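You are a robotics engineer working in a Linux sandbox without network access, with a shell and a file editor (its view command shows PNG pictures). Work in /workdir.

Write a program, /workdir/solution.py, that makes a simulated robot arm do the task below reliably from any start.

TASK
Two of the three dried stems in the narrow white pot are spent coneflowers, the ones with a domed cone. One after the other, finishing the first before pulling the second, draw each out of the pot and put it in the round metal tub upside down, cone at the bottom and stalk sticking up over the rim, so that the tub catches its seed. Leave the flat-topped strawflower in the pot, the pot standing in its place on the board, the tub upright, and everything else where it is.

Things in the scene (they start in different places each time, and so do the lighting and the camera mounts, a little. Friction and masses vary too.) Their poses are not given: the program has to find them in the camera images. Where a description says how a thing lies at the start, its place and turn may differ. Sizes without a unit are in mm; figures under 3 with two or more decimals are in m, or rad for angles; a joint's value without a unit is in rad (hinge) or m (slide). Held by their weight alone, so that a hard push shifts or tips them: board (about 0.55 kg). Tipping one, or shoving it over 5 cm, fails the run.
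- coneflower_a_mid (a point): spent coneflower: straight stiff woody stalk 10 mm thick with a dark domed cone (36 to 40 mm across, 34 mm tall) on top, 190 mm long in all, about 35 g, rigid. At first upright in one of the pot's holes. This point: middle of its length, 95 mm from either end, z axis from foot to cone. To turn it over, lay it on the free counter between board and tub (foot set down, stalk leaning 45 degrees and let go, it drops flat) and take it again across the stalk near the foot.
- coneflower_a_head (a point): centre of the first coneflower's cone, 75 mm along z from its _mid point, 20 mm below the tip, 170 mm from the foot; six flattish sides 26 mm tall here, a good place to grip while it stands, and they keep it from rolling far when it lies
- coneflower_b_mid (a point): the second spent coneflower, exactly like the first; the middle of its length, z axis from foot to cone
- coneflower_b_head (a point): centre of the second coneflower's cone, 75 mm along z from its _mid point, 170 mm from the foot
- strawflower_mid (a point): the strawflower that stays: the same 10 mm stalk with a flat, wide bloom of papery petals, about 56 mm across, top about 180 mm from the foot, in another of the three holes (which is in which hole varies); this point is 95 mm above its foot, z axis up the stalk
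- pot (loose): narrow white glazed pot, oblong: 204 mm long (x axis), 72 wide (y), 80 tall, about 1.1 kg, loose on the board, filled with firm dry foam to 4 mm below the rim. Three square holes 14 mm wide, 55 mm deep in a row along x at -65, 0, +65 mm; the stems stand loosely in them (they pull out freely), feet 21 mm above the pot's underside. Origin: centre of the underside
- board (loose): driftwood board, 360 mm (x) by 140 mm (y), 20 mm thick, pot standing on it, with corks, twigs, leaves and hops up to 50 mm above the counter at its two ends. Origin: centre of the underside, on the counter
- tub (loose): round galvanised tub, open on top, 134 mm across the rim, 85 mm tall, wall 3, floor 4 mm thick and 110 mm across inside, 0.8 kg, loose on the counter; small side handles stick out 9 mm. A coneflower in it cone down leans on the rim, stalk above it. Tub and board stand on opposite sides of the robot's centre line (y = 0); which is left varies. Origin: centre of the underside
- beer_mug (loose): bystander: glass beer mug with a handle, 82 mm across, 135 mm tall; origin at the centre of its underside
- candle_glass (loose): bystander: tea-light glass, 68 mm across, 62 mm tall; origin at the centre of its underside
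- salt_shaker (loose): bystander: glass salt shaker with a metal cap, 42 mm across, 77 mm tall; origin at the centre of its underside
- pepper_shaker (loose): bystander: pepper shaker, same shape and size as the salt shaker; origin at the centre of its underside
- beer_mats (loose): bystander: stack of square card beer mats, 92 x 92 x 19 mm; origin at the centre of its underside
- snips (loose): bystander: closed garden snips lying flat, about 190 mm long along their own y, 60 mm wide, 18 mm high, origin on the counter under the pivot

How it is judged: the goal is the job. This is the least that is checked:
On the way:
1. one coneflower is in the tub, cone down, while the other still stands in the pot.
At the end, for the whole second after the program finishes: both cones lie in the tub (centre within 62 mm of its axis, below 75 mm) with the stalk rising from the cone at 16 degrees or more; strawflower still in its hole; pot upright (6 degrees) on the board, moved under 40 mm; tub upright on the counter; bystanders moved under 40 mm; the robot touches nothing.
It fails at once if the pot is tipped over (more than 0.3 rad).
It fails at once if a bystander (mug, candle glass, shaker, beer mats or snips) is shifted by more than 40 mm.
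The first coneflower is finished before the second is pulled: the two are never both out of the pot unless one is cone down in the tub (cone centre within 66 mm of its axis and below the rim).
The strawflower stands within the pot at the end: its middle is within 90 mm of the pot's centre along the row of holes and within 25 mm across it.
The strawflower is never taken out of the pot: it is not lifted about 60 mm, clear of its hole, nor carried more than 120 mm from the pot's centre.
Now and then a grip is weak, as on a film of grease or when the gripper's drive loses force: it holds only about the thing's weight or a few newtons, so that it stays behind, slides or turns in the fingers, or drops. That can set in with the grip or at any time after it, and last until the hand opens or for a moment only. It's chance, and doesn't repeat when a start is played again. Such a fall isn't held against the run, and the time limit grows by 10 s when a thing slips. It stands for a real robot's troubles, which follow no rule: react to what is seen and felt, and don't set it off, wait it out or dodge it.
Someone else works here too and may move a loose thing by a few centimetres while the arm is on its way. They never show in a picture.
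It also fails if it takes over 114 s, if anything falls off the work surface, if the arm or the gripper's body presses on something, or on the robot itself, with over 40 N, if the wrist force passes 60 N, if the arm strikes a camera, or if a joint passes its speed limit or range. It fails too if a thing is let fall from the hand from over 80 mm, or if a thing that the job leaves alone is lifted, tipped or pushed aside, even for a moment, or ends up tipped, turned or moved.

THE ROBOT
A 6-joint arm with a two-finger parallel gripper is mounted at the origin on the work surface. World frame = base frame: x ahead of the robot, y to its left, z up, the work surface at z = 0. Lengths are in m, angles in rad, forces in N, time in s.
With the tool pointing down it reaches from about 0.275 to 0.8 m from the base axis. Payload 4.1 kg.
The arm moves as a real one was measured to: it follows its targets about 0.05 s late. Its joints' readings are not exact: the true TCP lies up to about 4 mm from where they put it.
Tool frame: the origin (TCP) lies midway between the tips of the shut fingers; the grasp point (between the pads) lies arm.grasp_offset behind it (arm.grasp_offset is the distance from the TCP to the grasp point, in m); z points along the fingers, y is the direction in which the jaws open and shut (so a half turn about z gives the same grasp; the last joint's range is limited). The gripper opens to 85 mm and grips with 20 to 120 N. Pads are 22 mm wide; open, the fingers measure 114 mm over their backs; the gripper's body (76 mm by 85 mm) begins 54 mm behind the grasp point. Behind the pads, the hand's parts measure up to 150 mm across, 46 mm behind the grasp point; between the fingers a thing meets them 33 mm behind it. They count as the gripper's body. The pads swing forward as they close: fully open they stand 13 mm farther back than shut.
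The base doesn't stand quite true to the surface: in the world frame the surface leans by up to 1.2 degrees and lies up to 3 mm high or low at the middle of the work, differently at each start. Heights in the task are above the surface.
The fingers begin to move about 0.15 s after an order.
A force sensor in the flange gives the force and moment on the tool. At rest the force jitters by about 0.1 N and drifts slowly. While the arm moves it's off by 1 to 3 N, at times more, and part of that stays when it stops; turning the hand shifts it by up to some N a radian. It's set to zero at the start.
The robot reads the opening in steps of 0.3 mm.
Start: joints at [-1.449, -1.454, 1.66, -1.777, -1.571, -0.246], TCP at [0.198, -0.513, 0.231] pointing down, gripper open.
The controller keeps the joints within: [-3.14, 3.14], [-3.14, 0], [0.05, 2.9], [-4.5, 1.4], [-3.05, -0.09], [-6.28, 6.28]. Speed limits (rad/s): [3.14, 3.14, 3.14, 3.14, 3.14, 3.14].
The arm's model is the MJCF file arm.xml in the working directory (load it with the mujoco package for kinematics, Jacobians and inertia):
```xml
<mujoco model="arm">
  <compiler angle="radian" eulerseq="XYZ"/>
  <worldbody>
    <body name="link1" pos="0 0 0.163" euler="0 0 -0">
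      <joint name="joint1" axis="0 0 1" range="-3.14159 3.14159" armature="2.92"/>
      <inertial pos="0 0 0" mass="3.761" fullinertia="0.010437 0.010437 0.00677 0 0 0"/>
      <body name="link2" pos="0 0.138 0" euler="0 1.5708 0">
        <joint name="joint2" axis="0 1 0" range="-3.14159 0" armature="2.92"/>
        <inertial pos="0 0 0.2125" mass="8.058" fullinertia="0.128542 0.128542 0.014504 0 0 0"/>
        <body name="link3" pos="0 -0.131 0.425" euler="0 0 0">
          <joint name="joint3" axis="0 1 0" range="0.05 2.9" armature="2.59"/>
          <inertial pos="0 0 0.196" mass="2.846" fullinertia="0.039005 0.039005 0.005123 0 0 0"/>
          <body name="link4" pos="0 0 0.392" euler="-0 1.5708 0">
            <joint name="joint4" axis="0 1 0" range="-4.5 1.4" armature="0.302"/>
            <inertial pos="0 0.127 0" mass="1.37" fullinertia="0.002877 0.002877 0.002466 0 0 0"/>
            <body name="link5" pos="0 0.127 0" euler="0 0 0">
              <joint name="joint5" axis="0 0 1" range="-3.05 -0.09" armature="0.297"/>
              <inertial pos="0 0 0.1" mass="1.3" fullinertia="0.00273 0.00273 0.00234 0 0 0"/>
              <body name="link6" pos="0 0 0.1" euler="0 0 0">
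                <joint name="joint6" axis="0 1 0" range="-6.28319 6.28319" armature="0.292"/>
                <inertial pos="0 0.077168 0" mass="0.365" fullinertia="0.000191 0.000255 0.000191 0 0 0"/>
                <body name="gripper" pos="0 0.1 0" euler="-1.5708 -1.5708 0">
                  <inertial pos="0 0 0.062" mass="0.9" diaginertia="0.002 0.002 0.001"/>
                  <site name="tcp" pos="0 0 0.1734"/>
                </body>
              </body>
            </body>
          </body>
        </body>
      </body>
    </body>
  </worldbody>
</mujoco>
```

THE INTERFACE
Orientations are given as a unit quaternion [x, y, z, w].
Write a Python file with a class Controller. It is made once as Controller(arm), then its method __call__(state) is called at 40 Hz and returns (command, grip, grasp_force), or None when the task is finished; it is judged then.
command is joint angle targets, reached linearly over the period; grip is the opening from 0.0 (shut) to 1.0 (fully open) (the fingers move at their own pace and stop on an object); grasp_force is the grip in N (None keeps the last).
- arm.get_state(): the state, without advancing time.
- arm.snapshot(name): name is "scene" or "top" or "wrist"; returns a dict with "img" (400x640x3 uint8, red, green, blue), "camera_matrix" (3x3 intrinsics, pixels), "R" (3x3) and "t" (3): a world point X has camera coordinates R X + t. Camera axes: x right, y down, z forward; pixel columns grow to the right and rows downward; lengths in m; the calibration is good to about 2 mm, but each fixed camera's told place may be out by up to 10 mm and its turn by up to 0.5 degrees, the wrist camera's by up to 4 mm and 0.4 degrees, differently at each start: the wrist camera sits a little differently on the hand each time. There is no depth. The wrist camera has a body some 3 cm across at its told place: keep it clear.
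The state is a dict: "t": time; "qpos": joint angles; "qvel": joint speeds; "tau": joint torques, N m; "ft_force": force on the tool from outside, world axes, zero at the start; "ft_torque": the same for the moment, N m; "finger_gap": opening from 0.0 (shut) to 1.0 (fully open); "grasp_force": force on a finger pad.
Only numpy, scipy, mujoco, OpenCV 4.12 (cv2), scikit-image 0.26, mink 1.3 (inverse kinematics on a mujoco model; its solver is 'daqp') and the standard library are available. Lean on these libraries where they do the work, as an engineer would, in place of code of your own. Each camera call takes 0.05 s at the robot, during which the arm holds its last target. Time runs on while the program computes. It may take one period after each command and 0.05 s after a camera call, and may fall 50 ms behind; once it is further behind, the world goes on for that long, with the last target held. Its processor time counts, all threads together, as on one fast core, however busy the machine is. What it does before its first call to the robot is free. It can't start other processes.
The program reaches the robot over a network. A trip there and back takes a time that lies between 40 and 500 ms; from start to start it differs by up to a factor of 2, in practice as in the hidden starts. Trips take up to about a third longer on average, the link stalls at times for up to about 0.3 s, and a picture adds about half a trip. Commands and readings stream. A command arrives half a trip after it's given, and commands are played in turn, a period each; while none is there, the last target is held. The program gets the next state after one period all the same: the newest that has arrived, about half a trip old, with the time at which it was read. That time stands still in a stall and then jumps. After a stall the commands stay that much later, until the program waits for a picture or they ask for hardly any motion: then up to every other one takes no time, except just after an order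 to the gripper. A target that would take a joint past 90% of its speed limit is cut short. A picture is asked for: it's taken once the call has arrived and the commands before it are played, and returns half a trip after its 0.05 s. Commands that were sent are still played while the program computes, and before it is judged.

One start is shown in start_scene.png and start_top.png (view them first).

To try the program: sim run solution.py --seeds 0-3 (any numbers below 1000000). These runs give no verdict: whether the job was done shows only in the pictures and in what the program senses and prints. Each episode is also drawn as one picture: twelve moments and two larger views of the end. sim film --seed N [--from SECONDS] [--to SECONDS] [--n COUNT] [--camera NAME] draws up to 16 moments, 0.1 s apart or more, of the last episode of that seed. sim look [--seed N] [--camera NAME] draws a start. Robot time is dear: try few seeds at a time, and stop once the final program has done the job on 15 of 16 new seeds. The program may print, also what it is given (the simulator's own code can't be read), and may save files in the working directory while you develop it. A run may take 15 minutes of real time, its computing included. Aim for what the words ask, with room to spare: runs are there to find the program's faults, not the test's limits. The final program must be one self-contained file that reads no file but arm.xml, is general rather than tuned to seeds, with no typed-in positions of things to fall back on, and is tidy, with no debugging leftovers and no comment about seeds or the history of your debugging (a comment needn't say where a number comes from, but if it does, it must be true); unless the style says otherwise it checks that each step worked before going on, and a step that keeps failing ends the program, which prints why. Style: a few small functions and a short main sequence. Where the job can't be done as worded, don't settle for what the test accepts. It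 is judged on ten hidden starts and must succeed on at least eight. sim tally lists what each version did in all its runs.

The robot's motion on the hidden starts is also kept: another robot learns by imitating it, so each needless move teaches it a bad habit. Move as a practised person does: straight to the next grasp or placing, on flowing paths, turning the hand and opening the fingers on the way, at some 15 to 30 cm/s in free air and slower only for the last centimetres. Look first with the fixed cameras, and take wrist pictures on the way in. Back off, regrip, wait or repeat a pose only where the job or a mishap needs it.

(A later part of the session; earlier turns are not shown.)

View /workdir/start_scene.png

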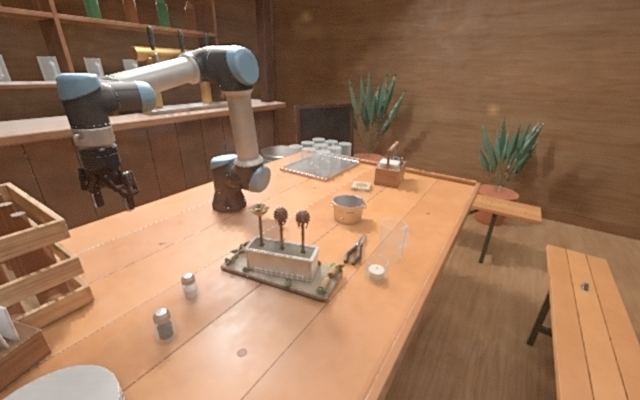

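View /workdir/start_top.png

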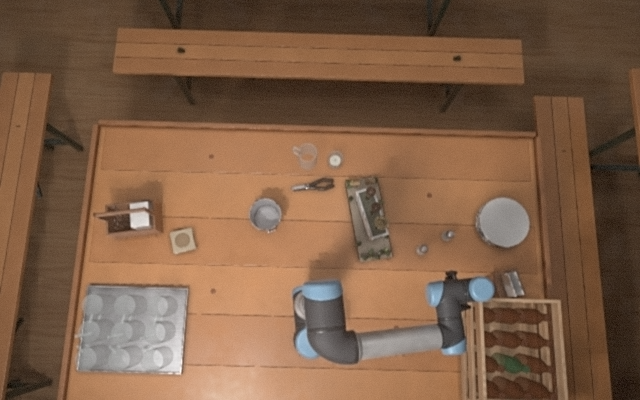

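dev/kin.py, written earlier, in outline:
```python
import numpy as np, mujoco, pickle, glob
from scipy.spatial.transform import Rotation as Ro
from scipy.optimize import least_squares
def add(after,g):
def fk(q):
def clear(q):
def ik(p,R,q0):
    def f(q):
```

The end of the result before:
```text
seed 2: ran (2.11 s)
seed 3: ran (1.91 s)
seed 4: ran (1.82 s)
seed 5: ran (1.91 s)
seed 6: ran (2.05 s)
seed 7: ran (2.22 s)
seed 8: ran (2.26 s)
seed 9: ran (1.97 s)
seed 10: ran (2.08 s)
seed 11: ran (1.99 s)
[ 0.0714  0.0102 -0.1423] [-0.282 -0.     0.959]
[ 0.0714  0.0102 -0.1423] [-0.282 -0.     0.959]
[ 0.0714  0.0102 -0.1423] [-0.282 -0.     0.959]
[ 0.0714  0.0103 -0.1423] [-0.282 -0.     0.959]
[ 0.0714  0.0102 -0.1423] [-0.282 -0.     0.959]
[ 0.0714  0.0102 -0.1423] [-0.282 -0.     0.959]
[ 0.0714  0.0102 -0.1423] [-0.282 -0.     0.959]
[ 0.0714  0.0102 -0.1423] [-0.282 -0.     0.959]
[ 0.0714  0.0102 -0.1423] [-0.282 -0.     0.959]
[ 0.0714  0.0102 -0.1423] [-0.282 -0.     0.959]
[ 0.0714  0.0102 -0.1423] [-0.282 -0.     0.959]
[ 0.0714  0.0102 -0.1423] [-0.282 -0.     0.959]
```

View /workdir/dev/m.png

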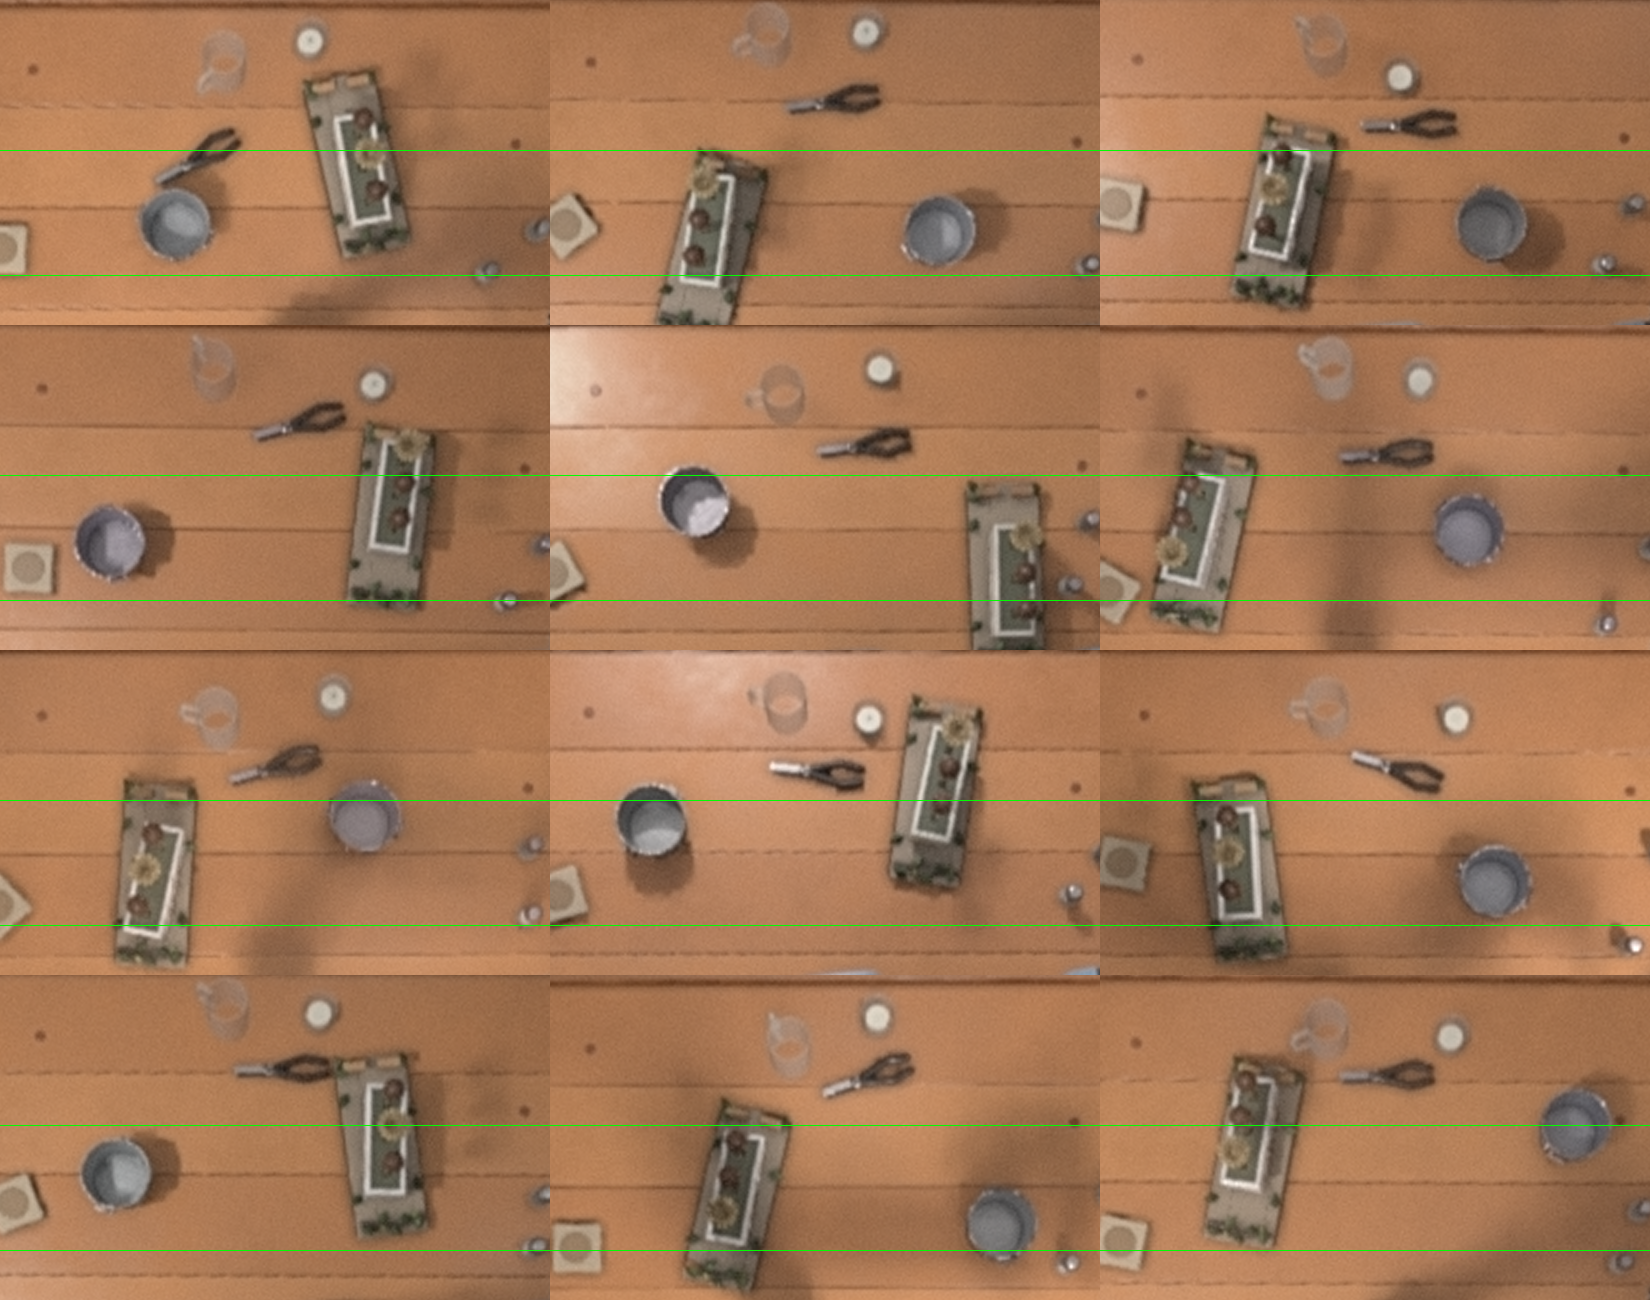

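```bash
cd /workdir/dev; cat > fing.py <<'E'
import numpy as np, cv2, pickle, glob
from kin import fk
out=[]
for f in sorted(glob.glob('/workdir/dev/p_*.pkl')):
    P=pickle.load(open(f,'rb')); s=P['wrist']; p,R=fk(P['state']['qpos'])
    im=cv2.resize(s['img'][...,::-1],None,fx=3,fy=3,interpolation=cv2.INTER_CUBIC)
    im=(255*(im/255.)**.7).astype('u1')
    for x in(-.011,.011):
      for y in(-.0425,.0425):
        c=s['camera_matrix']@(s['R']@(p+R@[x,y,-.013])+s['t']); cv2.circle(im,tuple(int(v*3+1) for v in c[:2]/c[2]),3,(0,255,0),-1)
    out.append(np.hstack([im[720:,300:600],im[720:,1230:1530]])[:400])
cv2.imwrite('/workdir/dev/m.png',np.vstack([np.hstack(out[i:i+3]) for i in range(0,12,3)]))
E
python fing.py
```

View /workdir/dev/m.png

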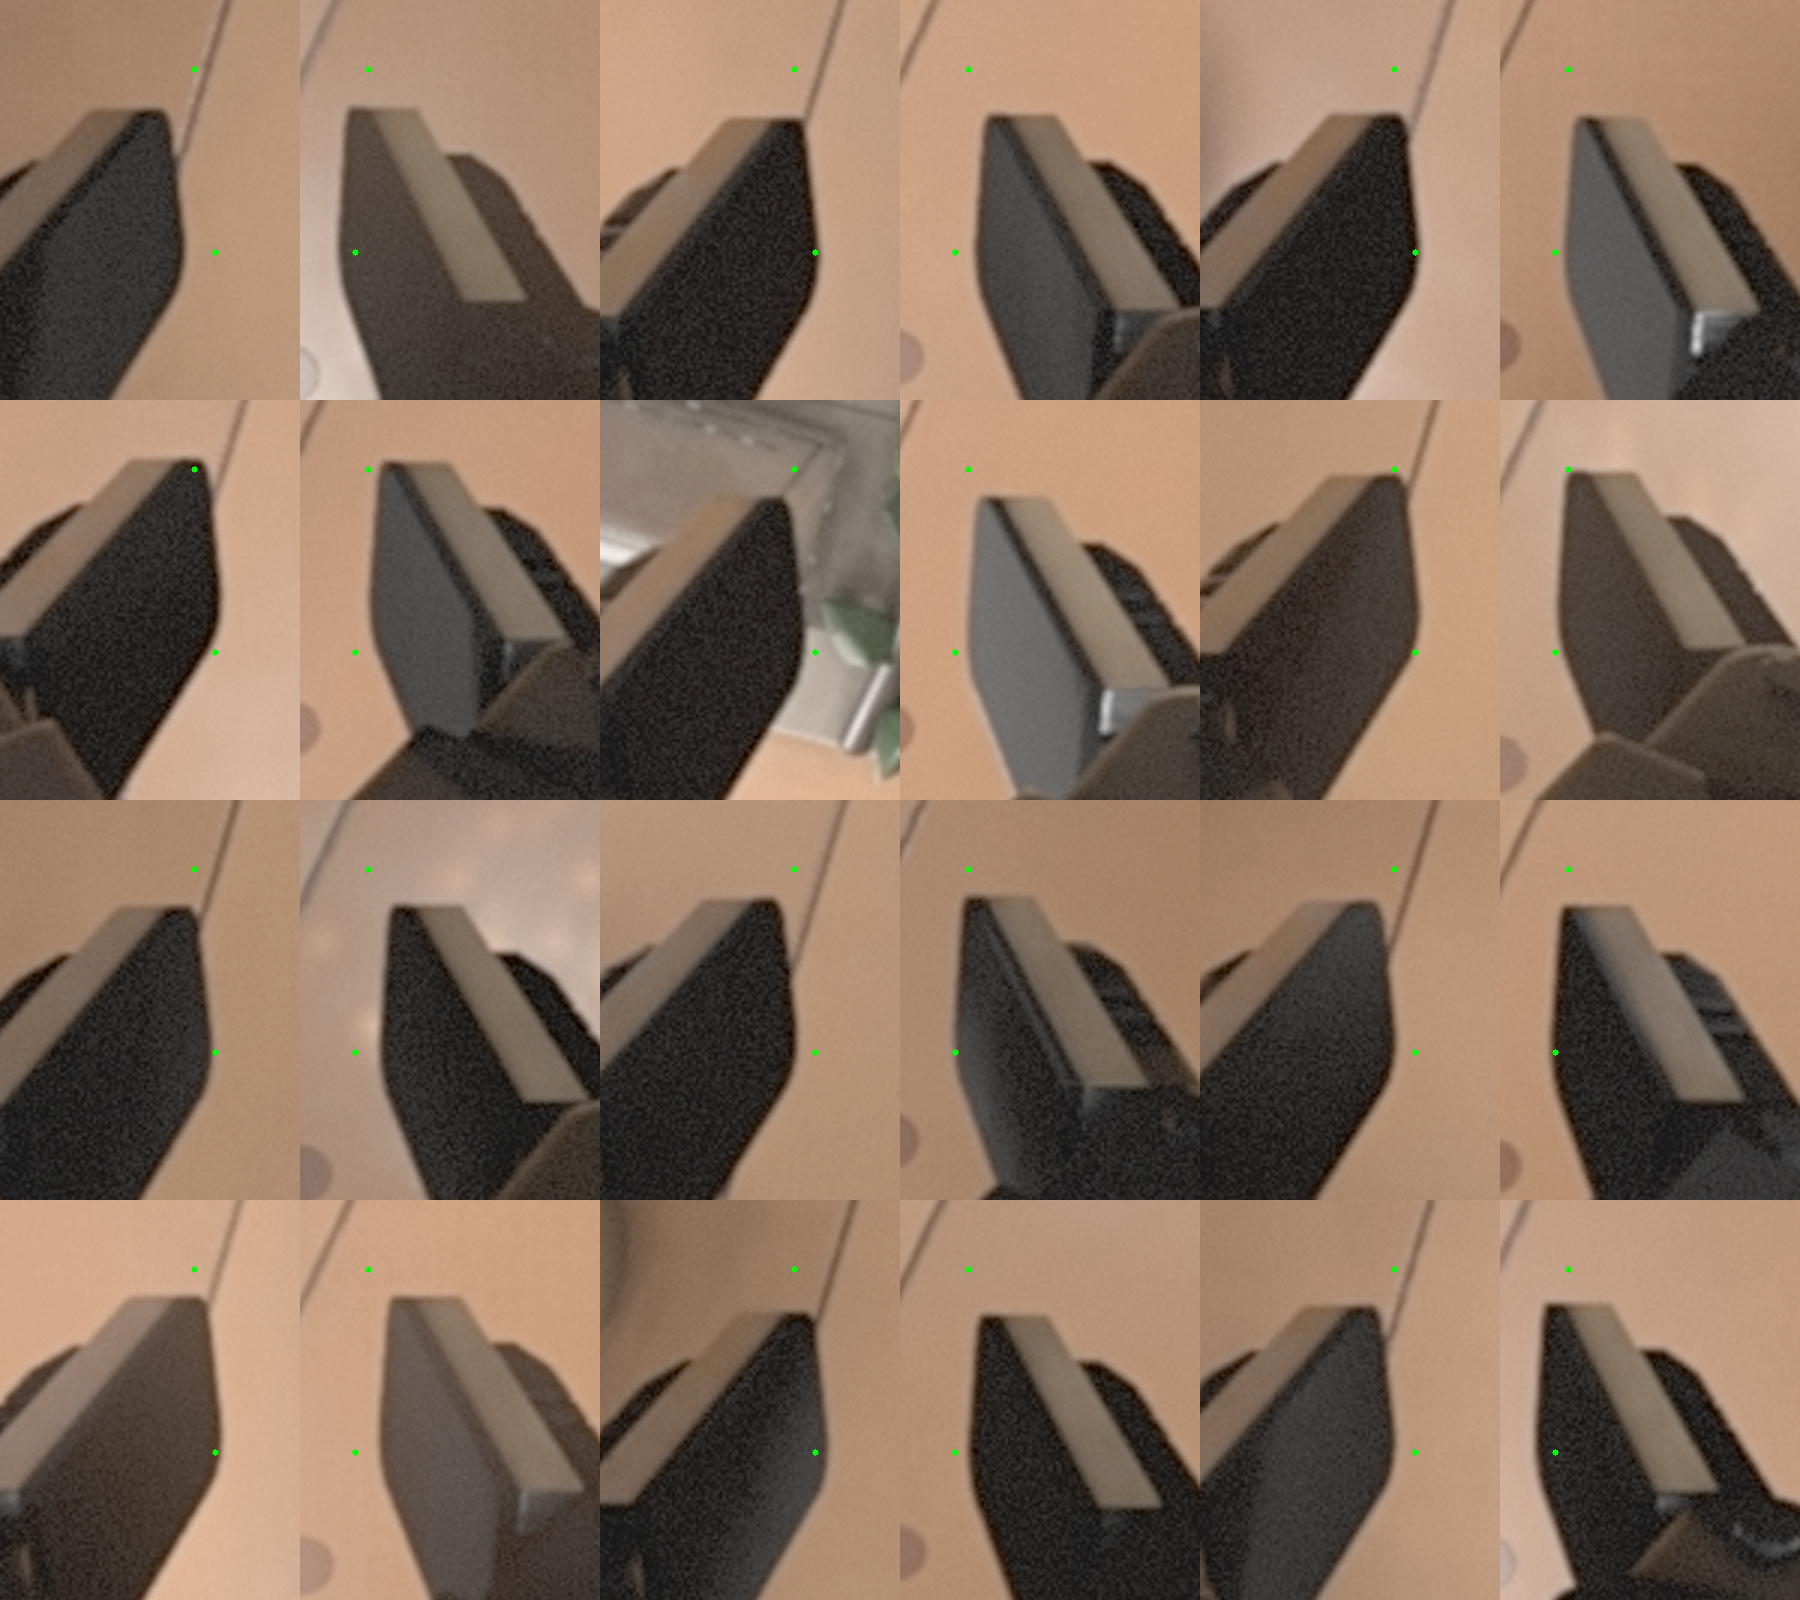

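```bash
cd /workdir/dev; cat > base.py <<'E'
import cv2
import mink
import mujoco
import numpy as np
from scipy.optimize import least_squares
from scipy.spatial.transform import Rotation
cv2.setNumThreads(1)
DT = 0.025
def heading_vector(h): return np.array([np.cos(h), np.sin(h), 0.0])
def tool_axes(heading, tilt):
    return Rotation.from_euler("ZY", [heading, np.pi + tilt]).as_matrix()
class View:
    def __init__(s, shot):
        s.img=shot['img']; s.K=shot['camera_matrix']; s.R=shot['R']; s.eye=-shot['R'].T@shot['t']
    def pixel(s,P):
        c=(P-s.eye)@(s.K@s.R).T
        return c[...,:2]/c[...,2:]
    def sample(s,im,P):
        return cv2.remap(im,s.pixel(P).astype('f4'),None,cv2.INTER_LINEAR,borderMode=cv2.BORDER_REPLICATE)
def grid(c,half,step):
    x,y=np.meshgrid(np.arange(-half[0],half[0]+1e-9,step),np.arange(-half[1],half[1]+1e-9,step),indexing='ij')
    return np.dstack([x,y,0*x])+c
def best_match(view,feat,centre,half,step,pattern,size,yaws):
    G=grid(centre,(half[0]+size,half[1]+size),step); plan=view.sample(feat,G)
    T=grid(0,(size,size),step); n=len(T)//2; best=(-9,)
    for a in yaws:
        u,v=T@heading_vector(a),T@heading_vector(a+np.pi/2)
        t=pattern(u,v).astype('f4'); t=np.where(t>0,t/t[t>0].sum(),-t/t[t<0].sum())
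        _,sc,_,(j,i)=cv2.minMaxLoc(cv2.matchTemplate(plan,t,cv2.TM_CCORR))
        if sc>best[0]: best=(sc,G[i+n,j+n],a)
    return best
def pot_pattern(u,v):
    d=np.maximum(abs(u)-.102,abs(v)-.036)
    return ((d<0)&(d>-.008))*1.-((d<-.012)&(d>-.02))-((d>.004)&(d<.012))
def tub_pattern(u,v):
    r=np.hypot(u,v); return (r<.066)*(r>.03)*1.-(r>.07)*(r<.09)
def survey(v):
    f=v.img.astype('f4')+1
    pot=best_match(v,np.log(f[...,2]),[.55,0,.1],(.22,.44),.004,pot_pattern,.12,np.radians(np.arange(-90,90,4)))
    tub=best_match(v,(f[...,2]-f[...,0])/f.sum(2),[.55,0,.085],(.22,.44),.004,tub_pattern,.092,[0])
    return pot,tub
class Hand:
    def __init__(s,arm):
        s.arm=arm; s.cfg=mink.Configuration(mujoco.MjModel.from_xml_path('arm.xml'))
        s.task=mink.FrameTask('tcp','site',1.,.3); s.cfg.update(arm.get_state()['qpos'])
        T=s.cfg.get_transform_frame_to_world('tcp','site'); R=T.rotation().as_matrix()
        s.pose=np.r_[T.translation(),np.arctan2(-R[1,0],-R[0,0]),0]; s.grip=1.
    def joints(s,p):
        s.task.set_target(mink.SE3.from_rotation_and_translation(mink.SO3.from_matrix(tool_axes(*p[3:])),p[:3]))
        for _ in range(2): s.cfg.integrate_inplace(mink.solve_ik(s.cfg,[s.task],1.,'daqp',1e-6),1.)
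        return s.cfg.q
    def move(s,*legs):
        path=[s.pose]
        for p,v in legs:
            d=p-path[-1]; T=max(np.linalg.norm(d[:3])/v,abs(d[3])/1.6,abs(d[4])/1.)
            path+=list(np.linspace(path[-1],p,int(T/DT)+2)[1:])
        w=np.hanning(18); path=np.pad(path,((16,16),(0,0)),'edge')
        for p in np.array([np.convolve(c,w/w.sum(),'valid') for c in path.T]).T:
            s.pose=p; s.state=yield s.joints(p),s.grip,40
E
cat > t1.py <<'E'
from base import *
import glob,pickle,time
for f in sorted(glob.glob('p_*.pkl')):
    t=time.time();p,tb=survey(View(pickle.load(open(f,'rb'))['top']));print(round(p[0],2),p[1].round(3),np.degrees(p[2]).round(),round(tb[0],2),tb[1].round(3),round(time.time()-t,3))
print(tool_axes(0,.5).round(2))
E
python t1.py
cat base.py - > tour.py <<'E'
import pickle,time
class Controller:
    def __init__(s,arm): s.arm=arm; s.h=Hand(arm); s.g=s.run(); s.first=True
    def __call__(s,st):
        try:
            if s.first: s.first=False; return next(s.g)
            return s.g.send(st)
        except StopIteration: return None
    def run(s):
        h=s.h; L=[]
        def shot(n):
            d=s.arm.snapshot(n); d['state']=s.arm.get_state(); d['pose']=h.pose; L.append(d); return View(d)
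        pot,tub=survey(shot('top')); shot('wrist'); print(h.pose)
        c=pot[1]
        p=np.r_[c[:2],.30,pot[2],0]
        yield from h.move((np.r_[h.pose[:2]*.7+p[:2]*.3,.32,h.pose[3]*.7+p[3]*.3,0],.3),(p,.3))
        shot('wrist'); print(h.cfg.q, s.arm.get_state()['t'],s.arm.get_state()['ft_force']);shot('wrist')
        yield from h.move((np.r_[tub[1][:2]+[-.05,0],.21,0,.2],.25))
        shot('wrist')
        pickle.dump(L,open('/workdir/dev/tour_%d.pkl'%(time.time()*1000),'wb'))
E
```

```text
0.44 [ 0.542 -0.164  0.1  ] 10.0 0.18 [0.438 0.192 0.085] 0.055
0.41 [0.426 0.224 0.1  ] -10.0 0.18 [ 0.426 -0.22   0.085] 0.052
0.44 [0.478 0.18  0.1  ] -14.0 0.18 [ 0.438 -0.224  0.085] 0.049
0.46 [ 0.538 -0.232  0.1  ] -6.0 0.17 [0.454 0.316 0.085] 0.045
0.32 [ 0.374 -0.356  0.1  ] 2.0 0.14 [0.53  0.248 0.085] 0.051
0.38 [0.478 0.344 0.1  ] -14.0 0.17 [ 0.478 -0.18   0.085] 0.05
0.31 [0.426 0.232 0.1  ] -10.0 0.15 [ 0.554 -0.172  0.085] 0.049
0.49 [ 0.602 -0.22   0.1  ] -14.0 0.15 [0.542 0.332 0.085] 0.05
0.41 [0.458 0.264 0.1  ] 2.0 0.19 [ 0.426 -0.228  0.085] 0.05
0.48 [ 0.55  -0.208  0.1  ] -2.0 0.18 [0.49  0.304 0.085] 0.049
0.45 [0.458 0.172 0.1  ] -10.0 0.18 [ 0.394 -0.336  0.085] 0.048
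0.37 [0.566 0.24  0.1  ] -10.0 0.18 [ 0.586 -0.384  0.085] 0.049
[[-0.88  0.   -0.48]
 [ 0.    1.    0.  ]
 [ 0.48  0.   -0.88]]
```

```bash
cd /workdir; sim run dev/tour.py --seeds 0-5; cd dev; python -c "
import pickle,glob,cv2,numpy as np
R=[]
for f in sorted(glob.glob('tour_*.pkl')):
    L=pickle.load(open(f,'rb')); R.append(np.hstack([L[2]['img'],L[4]['img']])[...,::-1])
cv2.imwrite('m.png',np.vstack(R[:3]));cv2.imwrite('m2.png',np.vstack(R[3:]))"
```

View /workdir/dev/m.png

View /workdir/dev/m2.png

```text
seed 0: ran (8.94 s)
  peaks (forces smoothed over 0.04 s; joint_speed as a share of its limit): {'wrist_N': 4.19, 'joint_speed': 0.54}
  printed:
    [ 0.19776323 -0.51319651  0.23130534  1.93860833  0.        ]
    [ 0.20195204 -1.64024872  1.674883   -1.6054366  -1.57079974  3.51808129] 4.3 [ 2.79985209 -8.02272758 -0.15088426]
seed 1: ran (7.26 s)
  peaks (forces smoothed over 0.04 s; joint_speed as a share of its limit): {'wrist_N': 2.52, 'joint_speed': 0.53}
  printed:
    [ 0.19776323 -0.51319651  0.23130534  1.93859633  0.        ]
    [-0.53272729 -1.43312307  1.46010909 -1.59779207 -1.57079912  2.43433612] 3.0833 [-4.92124396  1.08389244  0.09741563]
seed 2: ran (8.58 s)
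  peaks (forces smoothed over 0.04 s; joint_speed as a share of its limit): {'wrist_N': 2.72, 'joint_speed': 0.53}
  printed:
    [ 0.19776323 -0.51319651  0.23130534  1.93859633  0.        ]
    [ 0.09468955 -1.56809552  1.60534108 -1.60804801 -1.57079979  3.48063197] 4.0667 [-1.8146602  -0.58830482  0.01561268]
seed 3: ran (7.47 s)
  peaks (forces smoothed over 0.04 s; joint_speed as a share of its limit): {'wrist_N': 2.32, 'joint_speed': 0.61}; upsets: ['tub was moved 25 mm at 5.2 s']
  printed:
    [ 0.19776323 -0.51319651  0.23130534  1.93859633  0.        ]
    [-1.02326676 -1.55450795  1.59161463 -1.60791355 -1.57079813  2.08342298] 2.55 [-0.38614492 -1.99908313 -0.44263325]
seed 4: ran (8.87 s)
  peaks (forces smoothed over 0.04 s; joint_speed as a share of its limit): {'wrist_N': 2.71, 'joint_speed': 0.51}
  printed:
    [ 0.19776323 -0.51319651  0.23130534  1.93859633  0.        ]
    [ 0.39425512 -1.37778177  1.3948897  -1.58790942 -1.57079928  3.78019754] 4.3833 [2.13197266 3.60923274 0.03099299]
seed 5: ran (7.56 s)
  peaks (forces smoothed over 0.04 s; joint_speed as a share of its limit): {'wrist_N': 4.82, 'joint_speed': 0.61}
  printed:
    [ 0.19776363 -0.51319976  0.23130654  1.93859633  0.        ]
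    [-0.63788634 -1.38519699  1.40381907 -1.58942763 -1.57079949  2.60842974] 2.9083 [ 2.48863248 -2.48969262  0.00423234]
seed 0 drawn, picture: /workdir/pics/film_18_0.png
seed 1 drawn, picture: /workdir/pics/film_18_1.png
seed 2 drawn, picture: /workdir/pics/film_18_2.png
seed 3 drawn, picture: /workdir/pics/film_18_3.png
seed 4 drawn, picture: /workdir/pics/film_18_4.png
seed 5 drawn, picture: /workdir/pics/film_18_5.png
6 run
```

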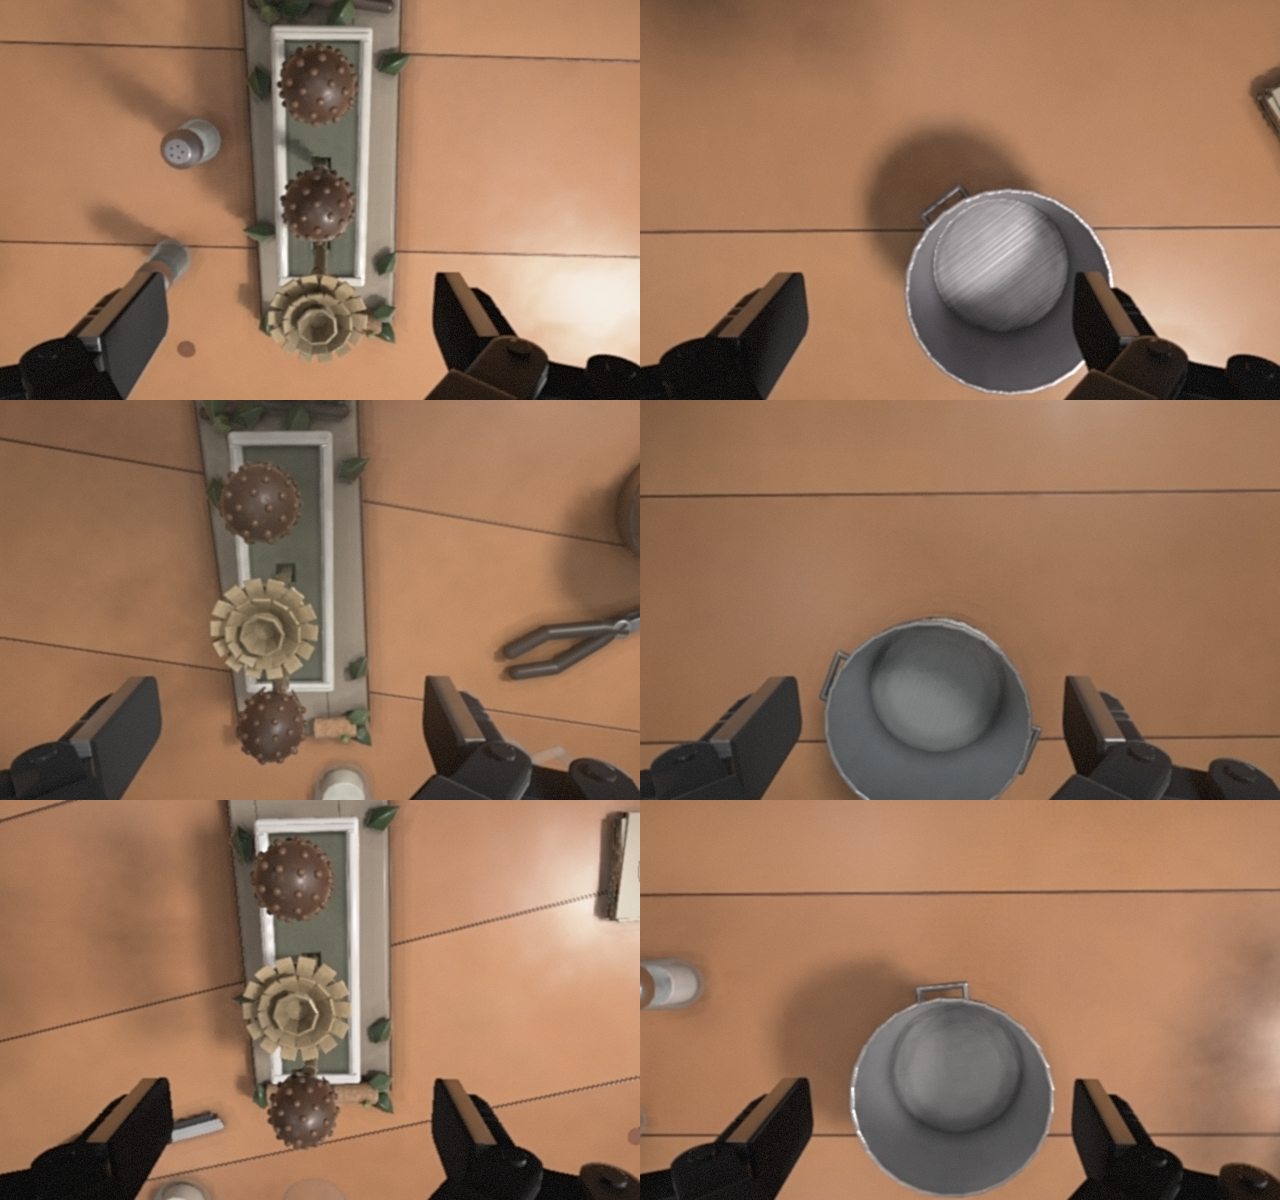

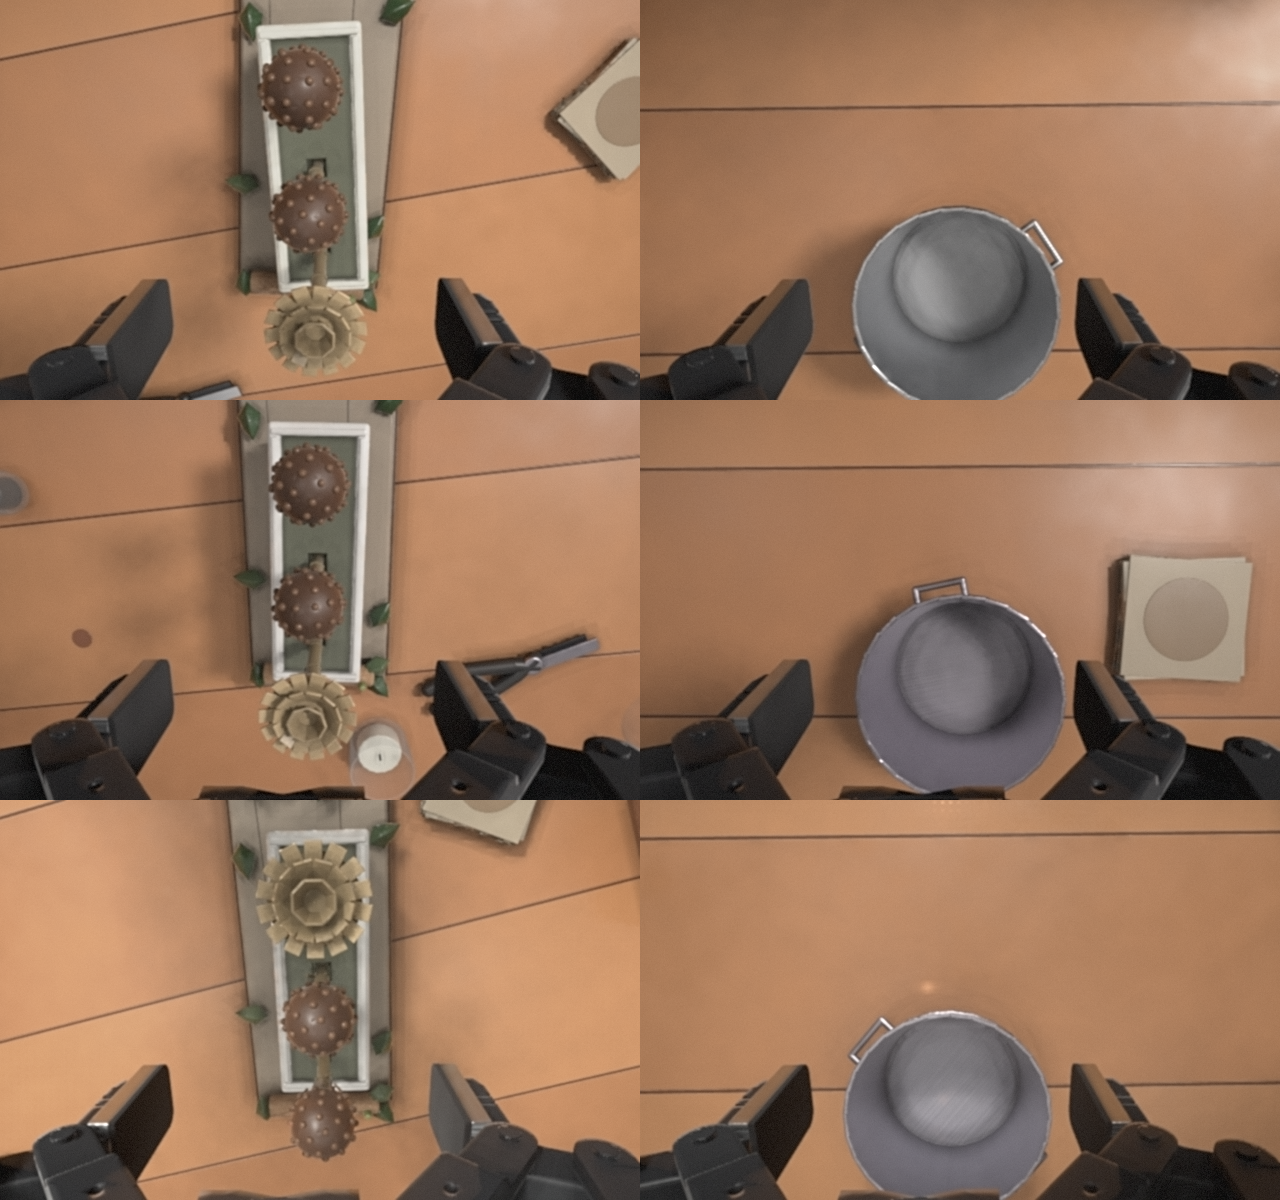

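```bash
cd /workdir/dev; cat > col.py <<'E'
import pickle,glob,cv2,numpy as np
R=[]
for f in sorted(glob.glob('tour_*.pkl')):
    L=pickle.load(open(f,'rb')); im=L[2]['img']; l=np.log(cv2.GaussianBlur(im.astype('f4'),(0,0),1.5)+4)
    rg=l[...,0]-l[...,1]; gb=l[...,1]-l[...,2]; lum=l[...,1]
    med=lambda a:np.median(a[:270])
    print(med(rg),med(gb),med(lum), np.abs(L[2]['t']-L[3]['t']).max(), L[2]['state']['qvel'].round(3))
    ch=[rg/med(rg)/1.5,(rg-gb*med(rg)/med(gb))*2.5+.5,(lum-med(lum))*.6+.7]
    R.append(np.vstack([im[:,170:440,::-1]]+[np.dstack([np.clip(c*255,0,255).astype('u1')]*3)[:,170:440] for c in ch]))
cv2.imwrite('m.png',np.hstack(R))
E
python col.py
```

View /workdir/dev/m.png

```text
0.29228687 0.2568829 4.9113255 0.0005466491632264425 [-0.003 -0.003  0.002  0.002  0.002 -0.002]
0.2940979 0.27995992 4.7484474 0.0005660210729823978 [-0.003  0.002 -0.001  0.001 -0.002  0.001]
0.2996397 0.2639997 4.8873477 0.00047064182590722536 [-0.    -0.004  0.002  0.    -0.001  0.   ]
0.3045802 0.27822042 4.9226885 0.0004214368363180121 [-0.003 -0.007  0.003  0.001 -0.001  0.001]
0.3021245 0.27680922 4.8514433 0.0007603598563256375 [-0.005 -0.001  0.003 -0.001 -0.002 -0.003]
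0.28861475 0.27783465 5.007868 5.5009132785166504e-05 [-0.001  0.    -0.001 -0.002  0.001  0.001]
```

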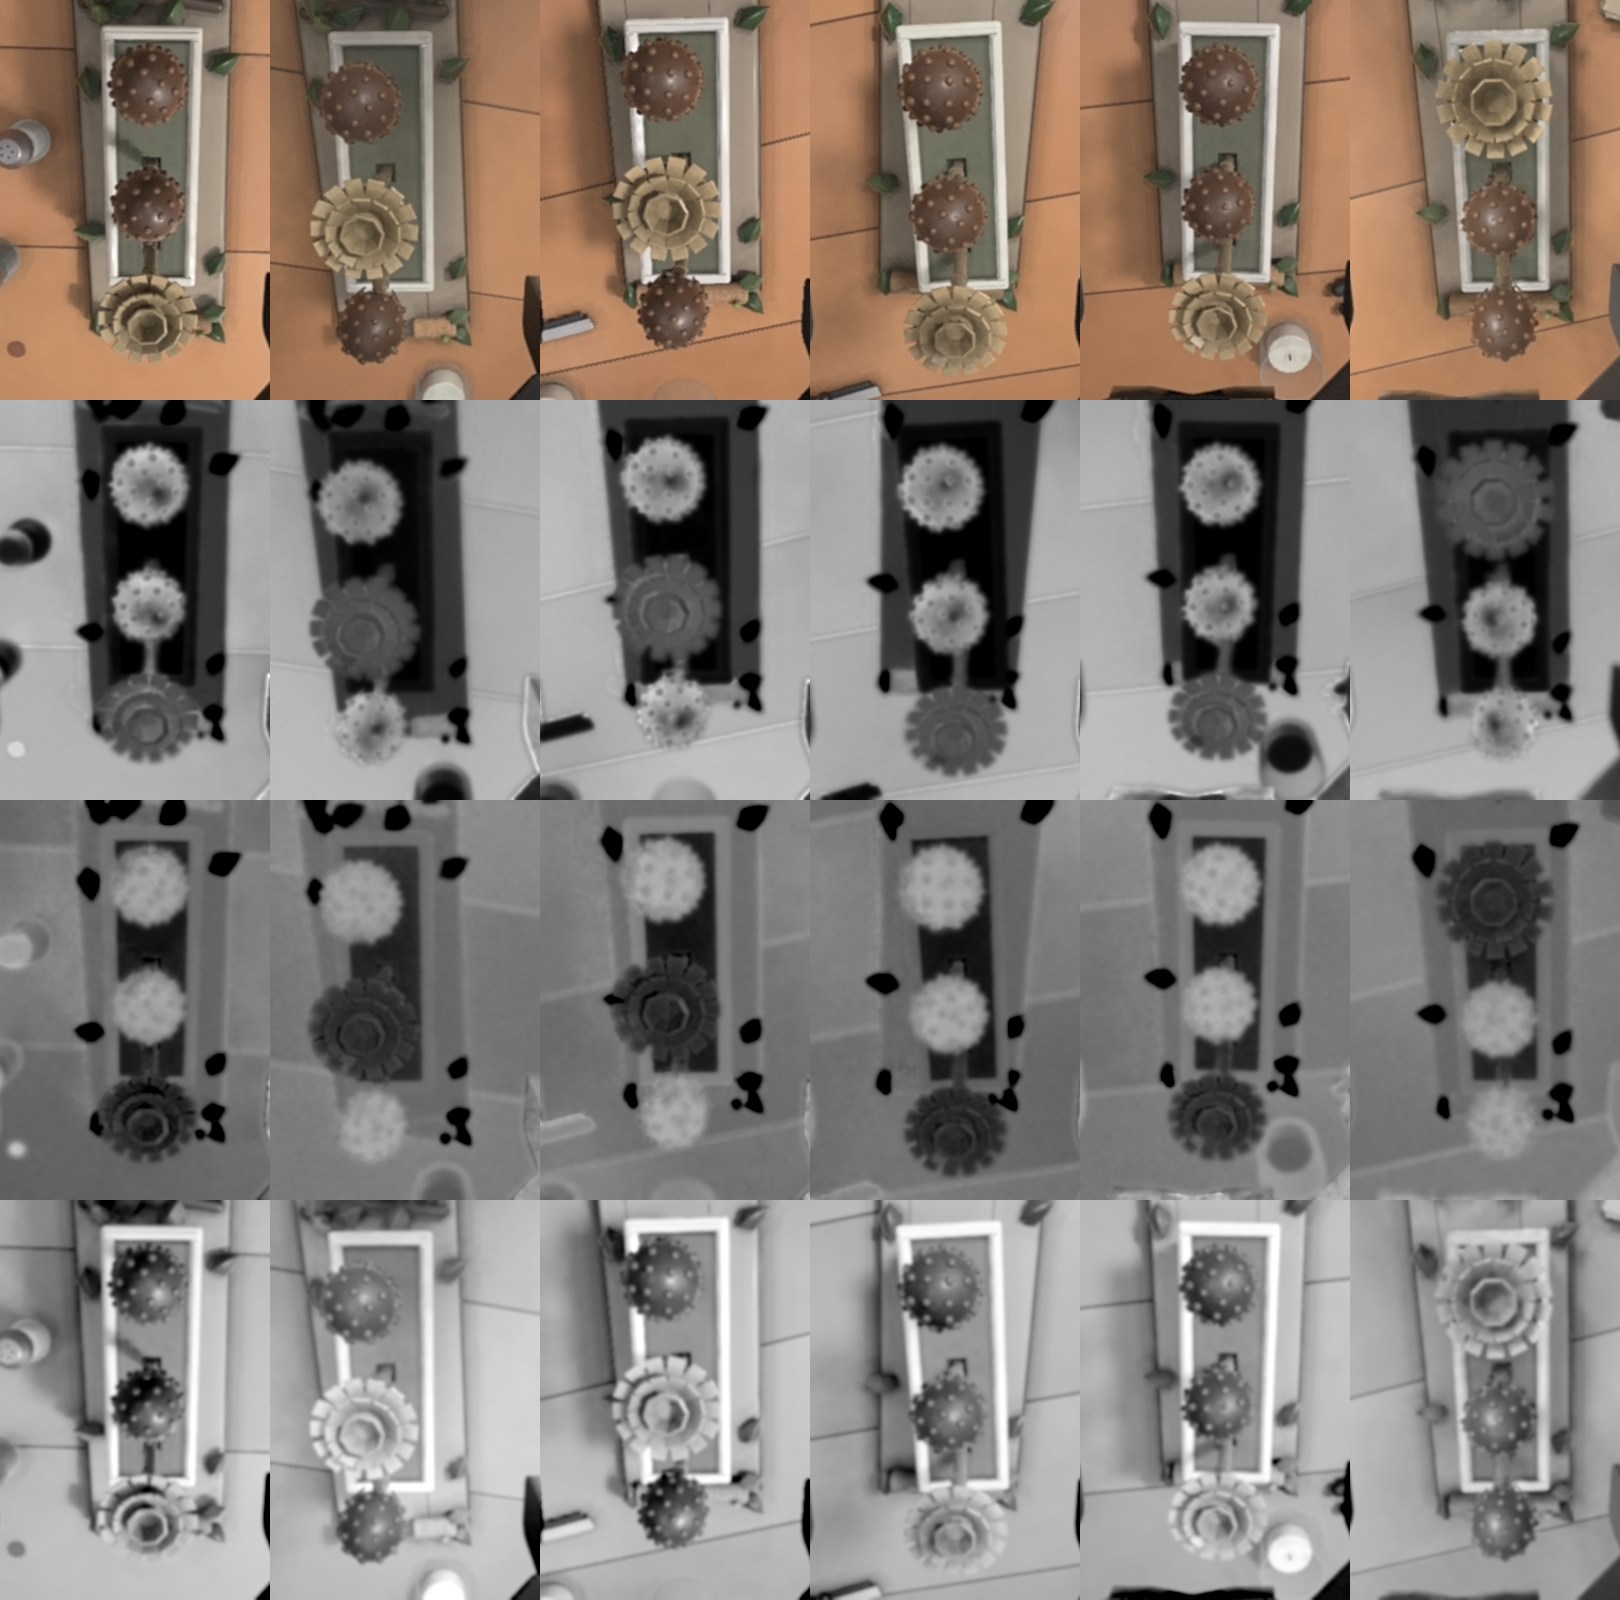

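```bash
cd /workdir/dev; cat > padcal.py <<'E'
from base import *
from kin import fk
import glob,pickle
def fit(views, feature, outline, guess, spread, reaches):
    x = guess = np.asarray(guess, float)
    for reach in reaches:
        found=[]
        for v in views:
            P,N=outline(x,v.eye); p=v.pixel(P); n=v.pixel(P+1e-3*N)-p; n/=np.linalg.norm(n,axis=1,keepdims=True)
            s=np.arange(-reach-1,reach+1.1,.25)
            prof=cv2.remap(feature(v),(p[:,None]+n[:,None]*s[:,None]).astype('f4'),None,cv2.INTER_CUBIC,borderMode=cv2.BORDER_REPLICATE)
            g=prof[:,:-8]-prof[:,8:]
            found.append((v,p+n*s[4+g.argmax(1),None],n))
        def res(x): return np.concatenate([((v.pixel(outline(x,v.eye)[0])-e)*n).sum(1) for v,e,n in found]+[(x-guess)/spread])
        r=least_squares(res,x,loss='cauchy',x_scale=spread); x=r.x
    return x,r.fun
S=[]
for f in sorted(glob.glob('p_*.pkl')):
    P=pickle.load(open(f,'rb')); S.append((P['wrist'],P['state']['qpos']))
for w,q in S:
    p,R=fk(q); v=View(w); v.eye=R.T@(v.eye-p); v.R=v.R@R
    t=np.linspace(0,1,8)[:,None]
    def outline(x,eye):
        P=[];N=[]
        for sgn in(1,-1):
            for a,b,n in (([.0095,.0445,-.0145],[.0095,.047,-.0145],[1,0,0]),([.006,.0425,-.013],[-.006,.0425,-.013],[0,-1,0]),([-.011,.0425,-.02],[-.011,.0425,-.032],[0,-1,0])):
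                P.append((np.array(a)*(1-t)+np.array(b)*t)*[1,sgn,1]-x); N.append(np.array(n)*[1,sgn,1]+0*t)
        return np.vstack(P),np.vstack(N)
    x,r=fit([v],lambda v:-cv2.GaussianBlur(v.img[...,0].astype('f4'),(0,0),.8),outline,[0,0,0],np.full(3,.004),(20,8,3))
    print((x*1e3).round(1),round(np.linalg.norm(x)*1e3,1),r[:48].reshape(6,8).mean(1).round(1),r[:48].reshape(6,8).std(1).round(1))
E
python padcal.py
```

```text
[1.5 2.4 1.6] 3.3 [-0.4 -0.2  0.2  0.4  0.2 -0.1] [0.1 0.1 0.1 0.1 0.6 0.2]
[ 1.9 -1.5  2.4] 3.4 [-0.6 -0.5  0.4  0.6  0.4 -0.3] [0.1 0.1 0.1 0.2 0.1 0.2]
[ 2.7 -0.7  0.6] 2.9 [ 0.4  0.1 -0.1 -0.4 -0.5  0.3] [0.1 0.  0.1 0.1 0.2 0.1]
[-3.  -1.1 -0.5] 3.2 [ 0.4  0.1 -0.1 -0.4 -0.3  0.2] [0.1 0.1 0.1 0.2 0.3 0.1]
[-0.5 -0.4  3. ] 3.1 [-0.3 -0.6  0.5  1.4  0.1 -0. ] [0.2 0.1 0.1 1.4 0.2 0.1]
[-0.8 -0.3 -2.1] 2.3 [-0.6 -0.2  0.1  0.6  0.4 -0.2] [0.1 0.1 0.5 0.2 0.2 0.1]
[-0.2 -1.5  4.2] 4.4 [-0.4 -0.3  0.2  0.4  0.   0. ] [0.1 0.1 0.1 0.2 0.2 0.1]
[-0.   0.8  2.1] 2.2 [-0.6 -0.2  0.2  0.5  0.1 -0.1] [0.2 0.1 0.1 0.1 0.3 0.2]
[0.7 1.2 2. ] 2.5 [ 0.4  0.3 -0.2 -0.5 -1.   0.4] [0.1 0.1 0.1 0.4 1.  0.1]
[-0.2 -1.8  1.9] 2.6 [-0.   0.  -0.   0.   0.1 -0. ] [0.1 0.1 0.1 0.1 0.  0.1]
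[ 2.9 -1.3 -0. ] 3.2 [ 0.2  0.  -0.   0.2 -0.7  0.5] [0.1 0.1 0.1 1.2 0.1 0.1]
[ 2.1  2.2 -0.6] 3.1 [-0.4 -0.3  0.3  0.5  0.1 -0.1] [0.1 0.1 0.  0.2 0.5 0.1]
```

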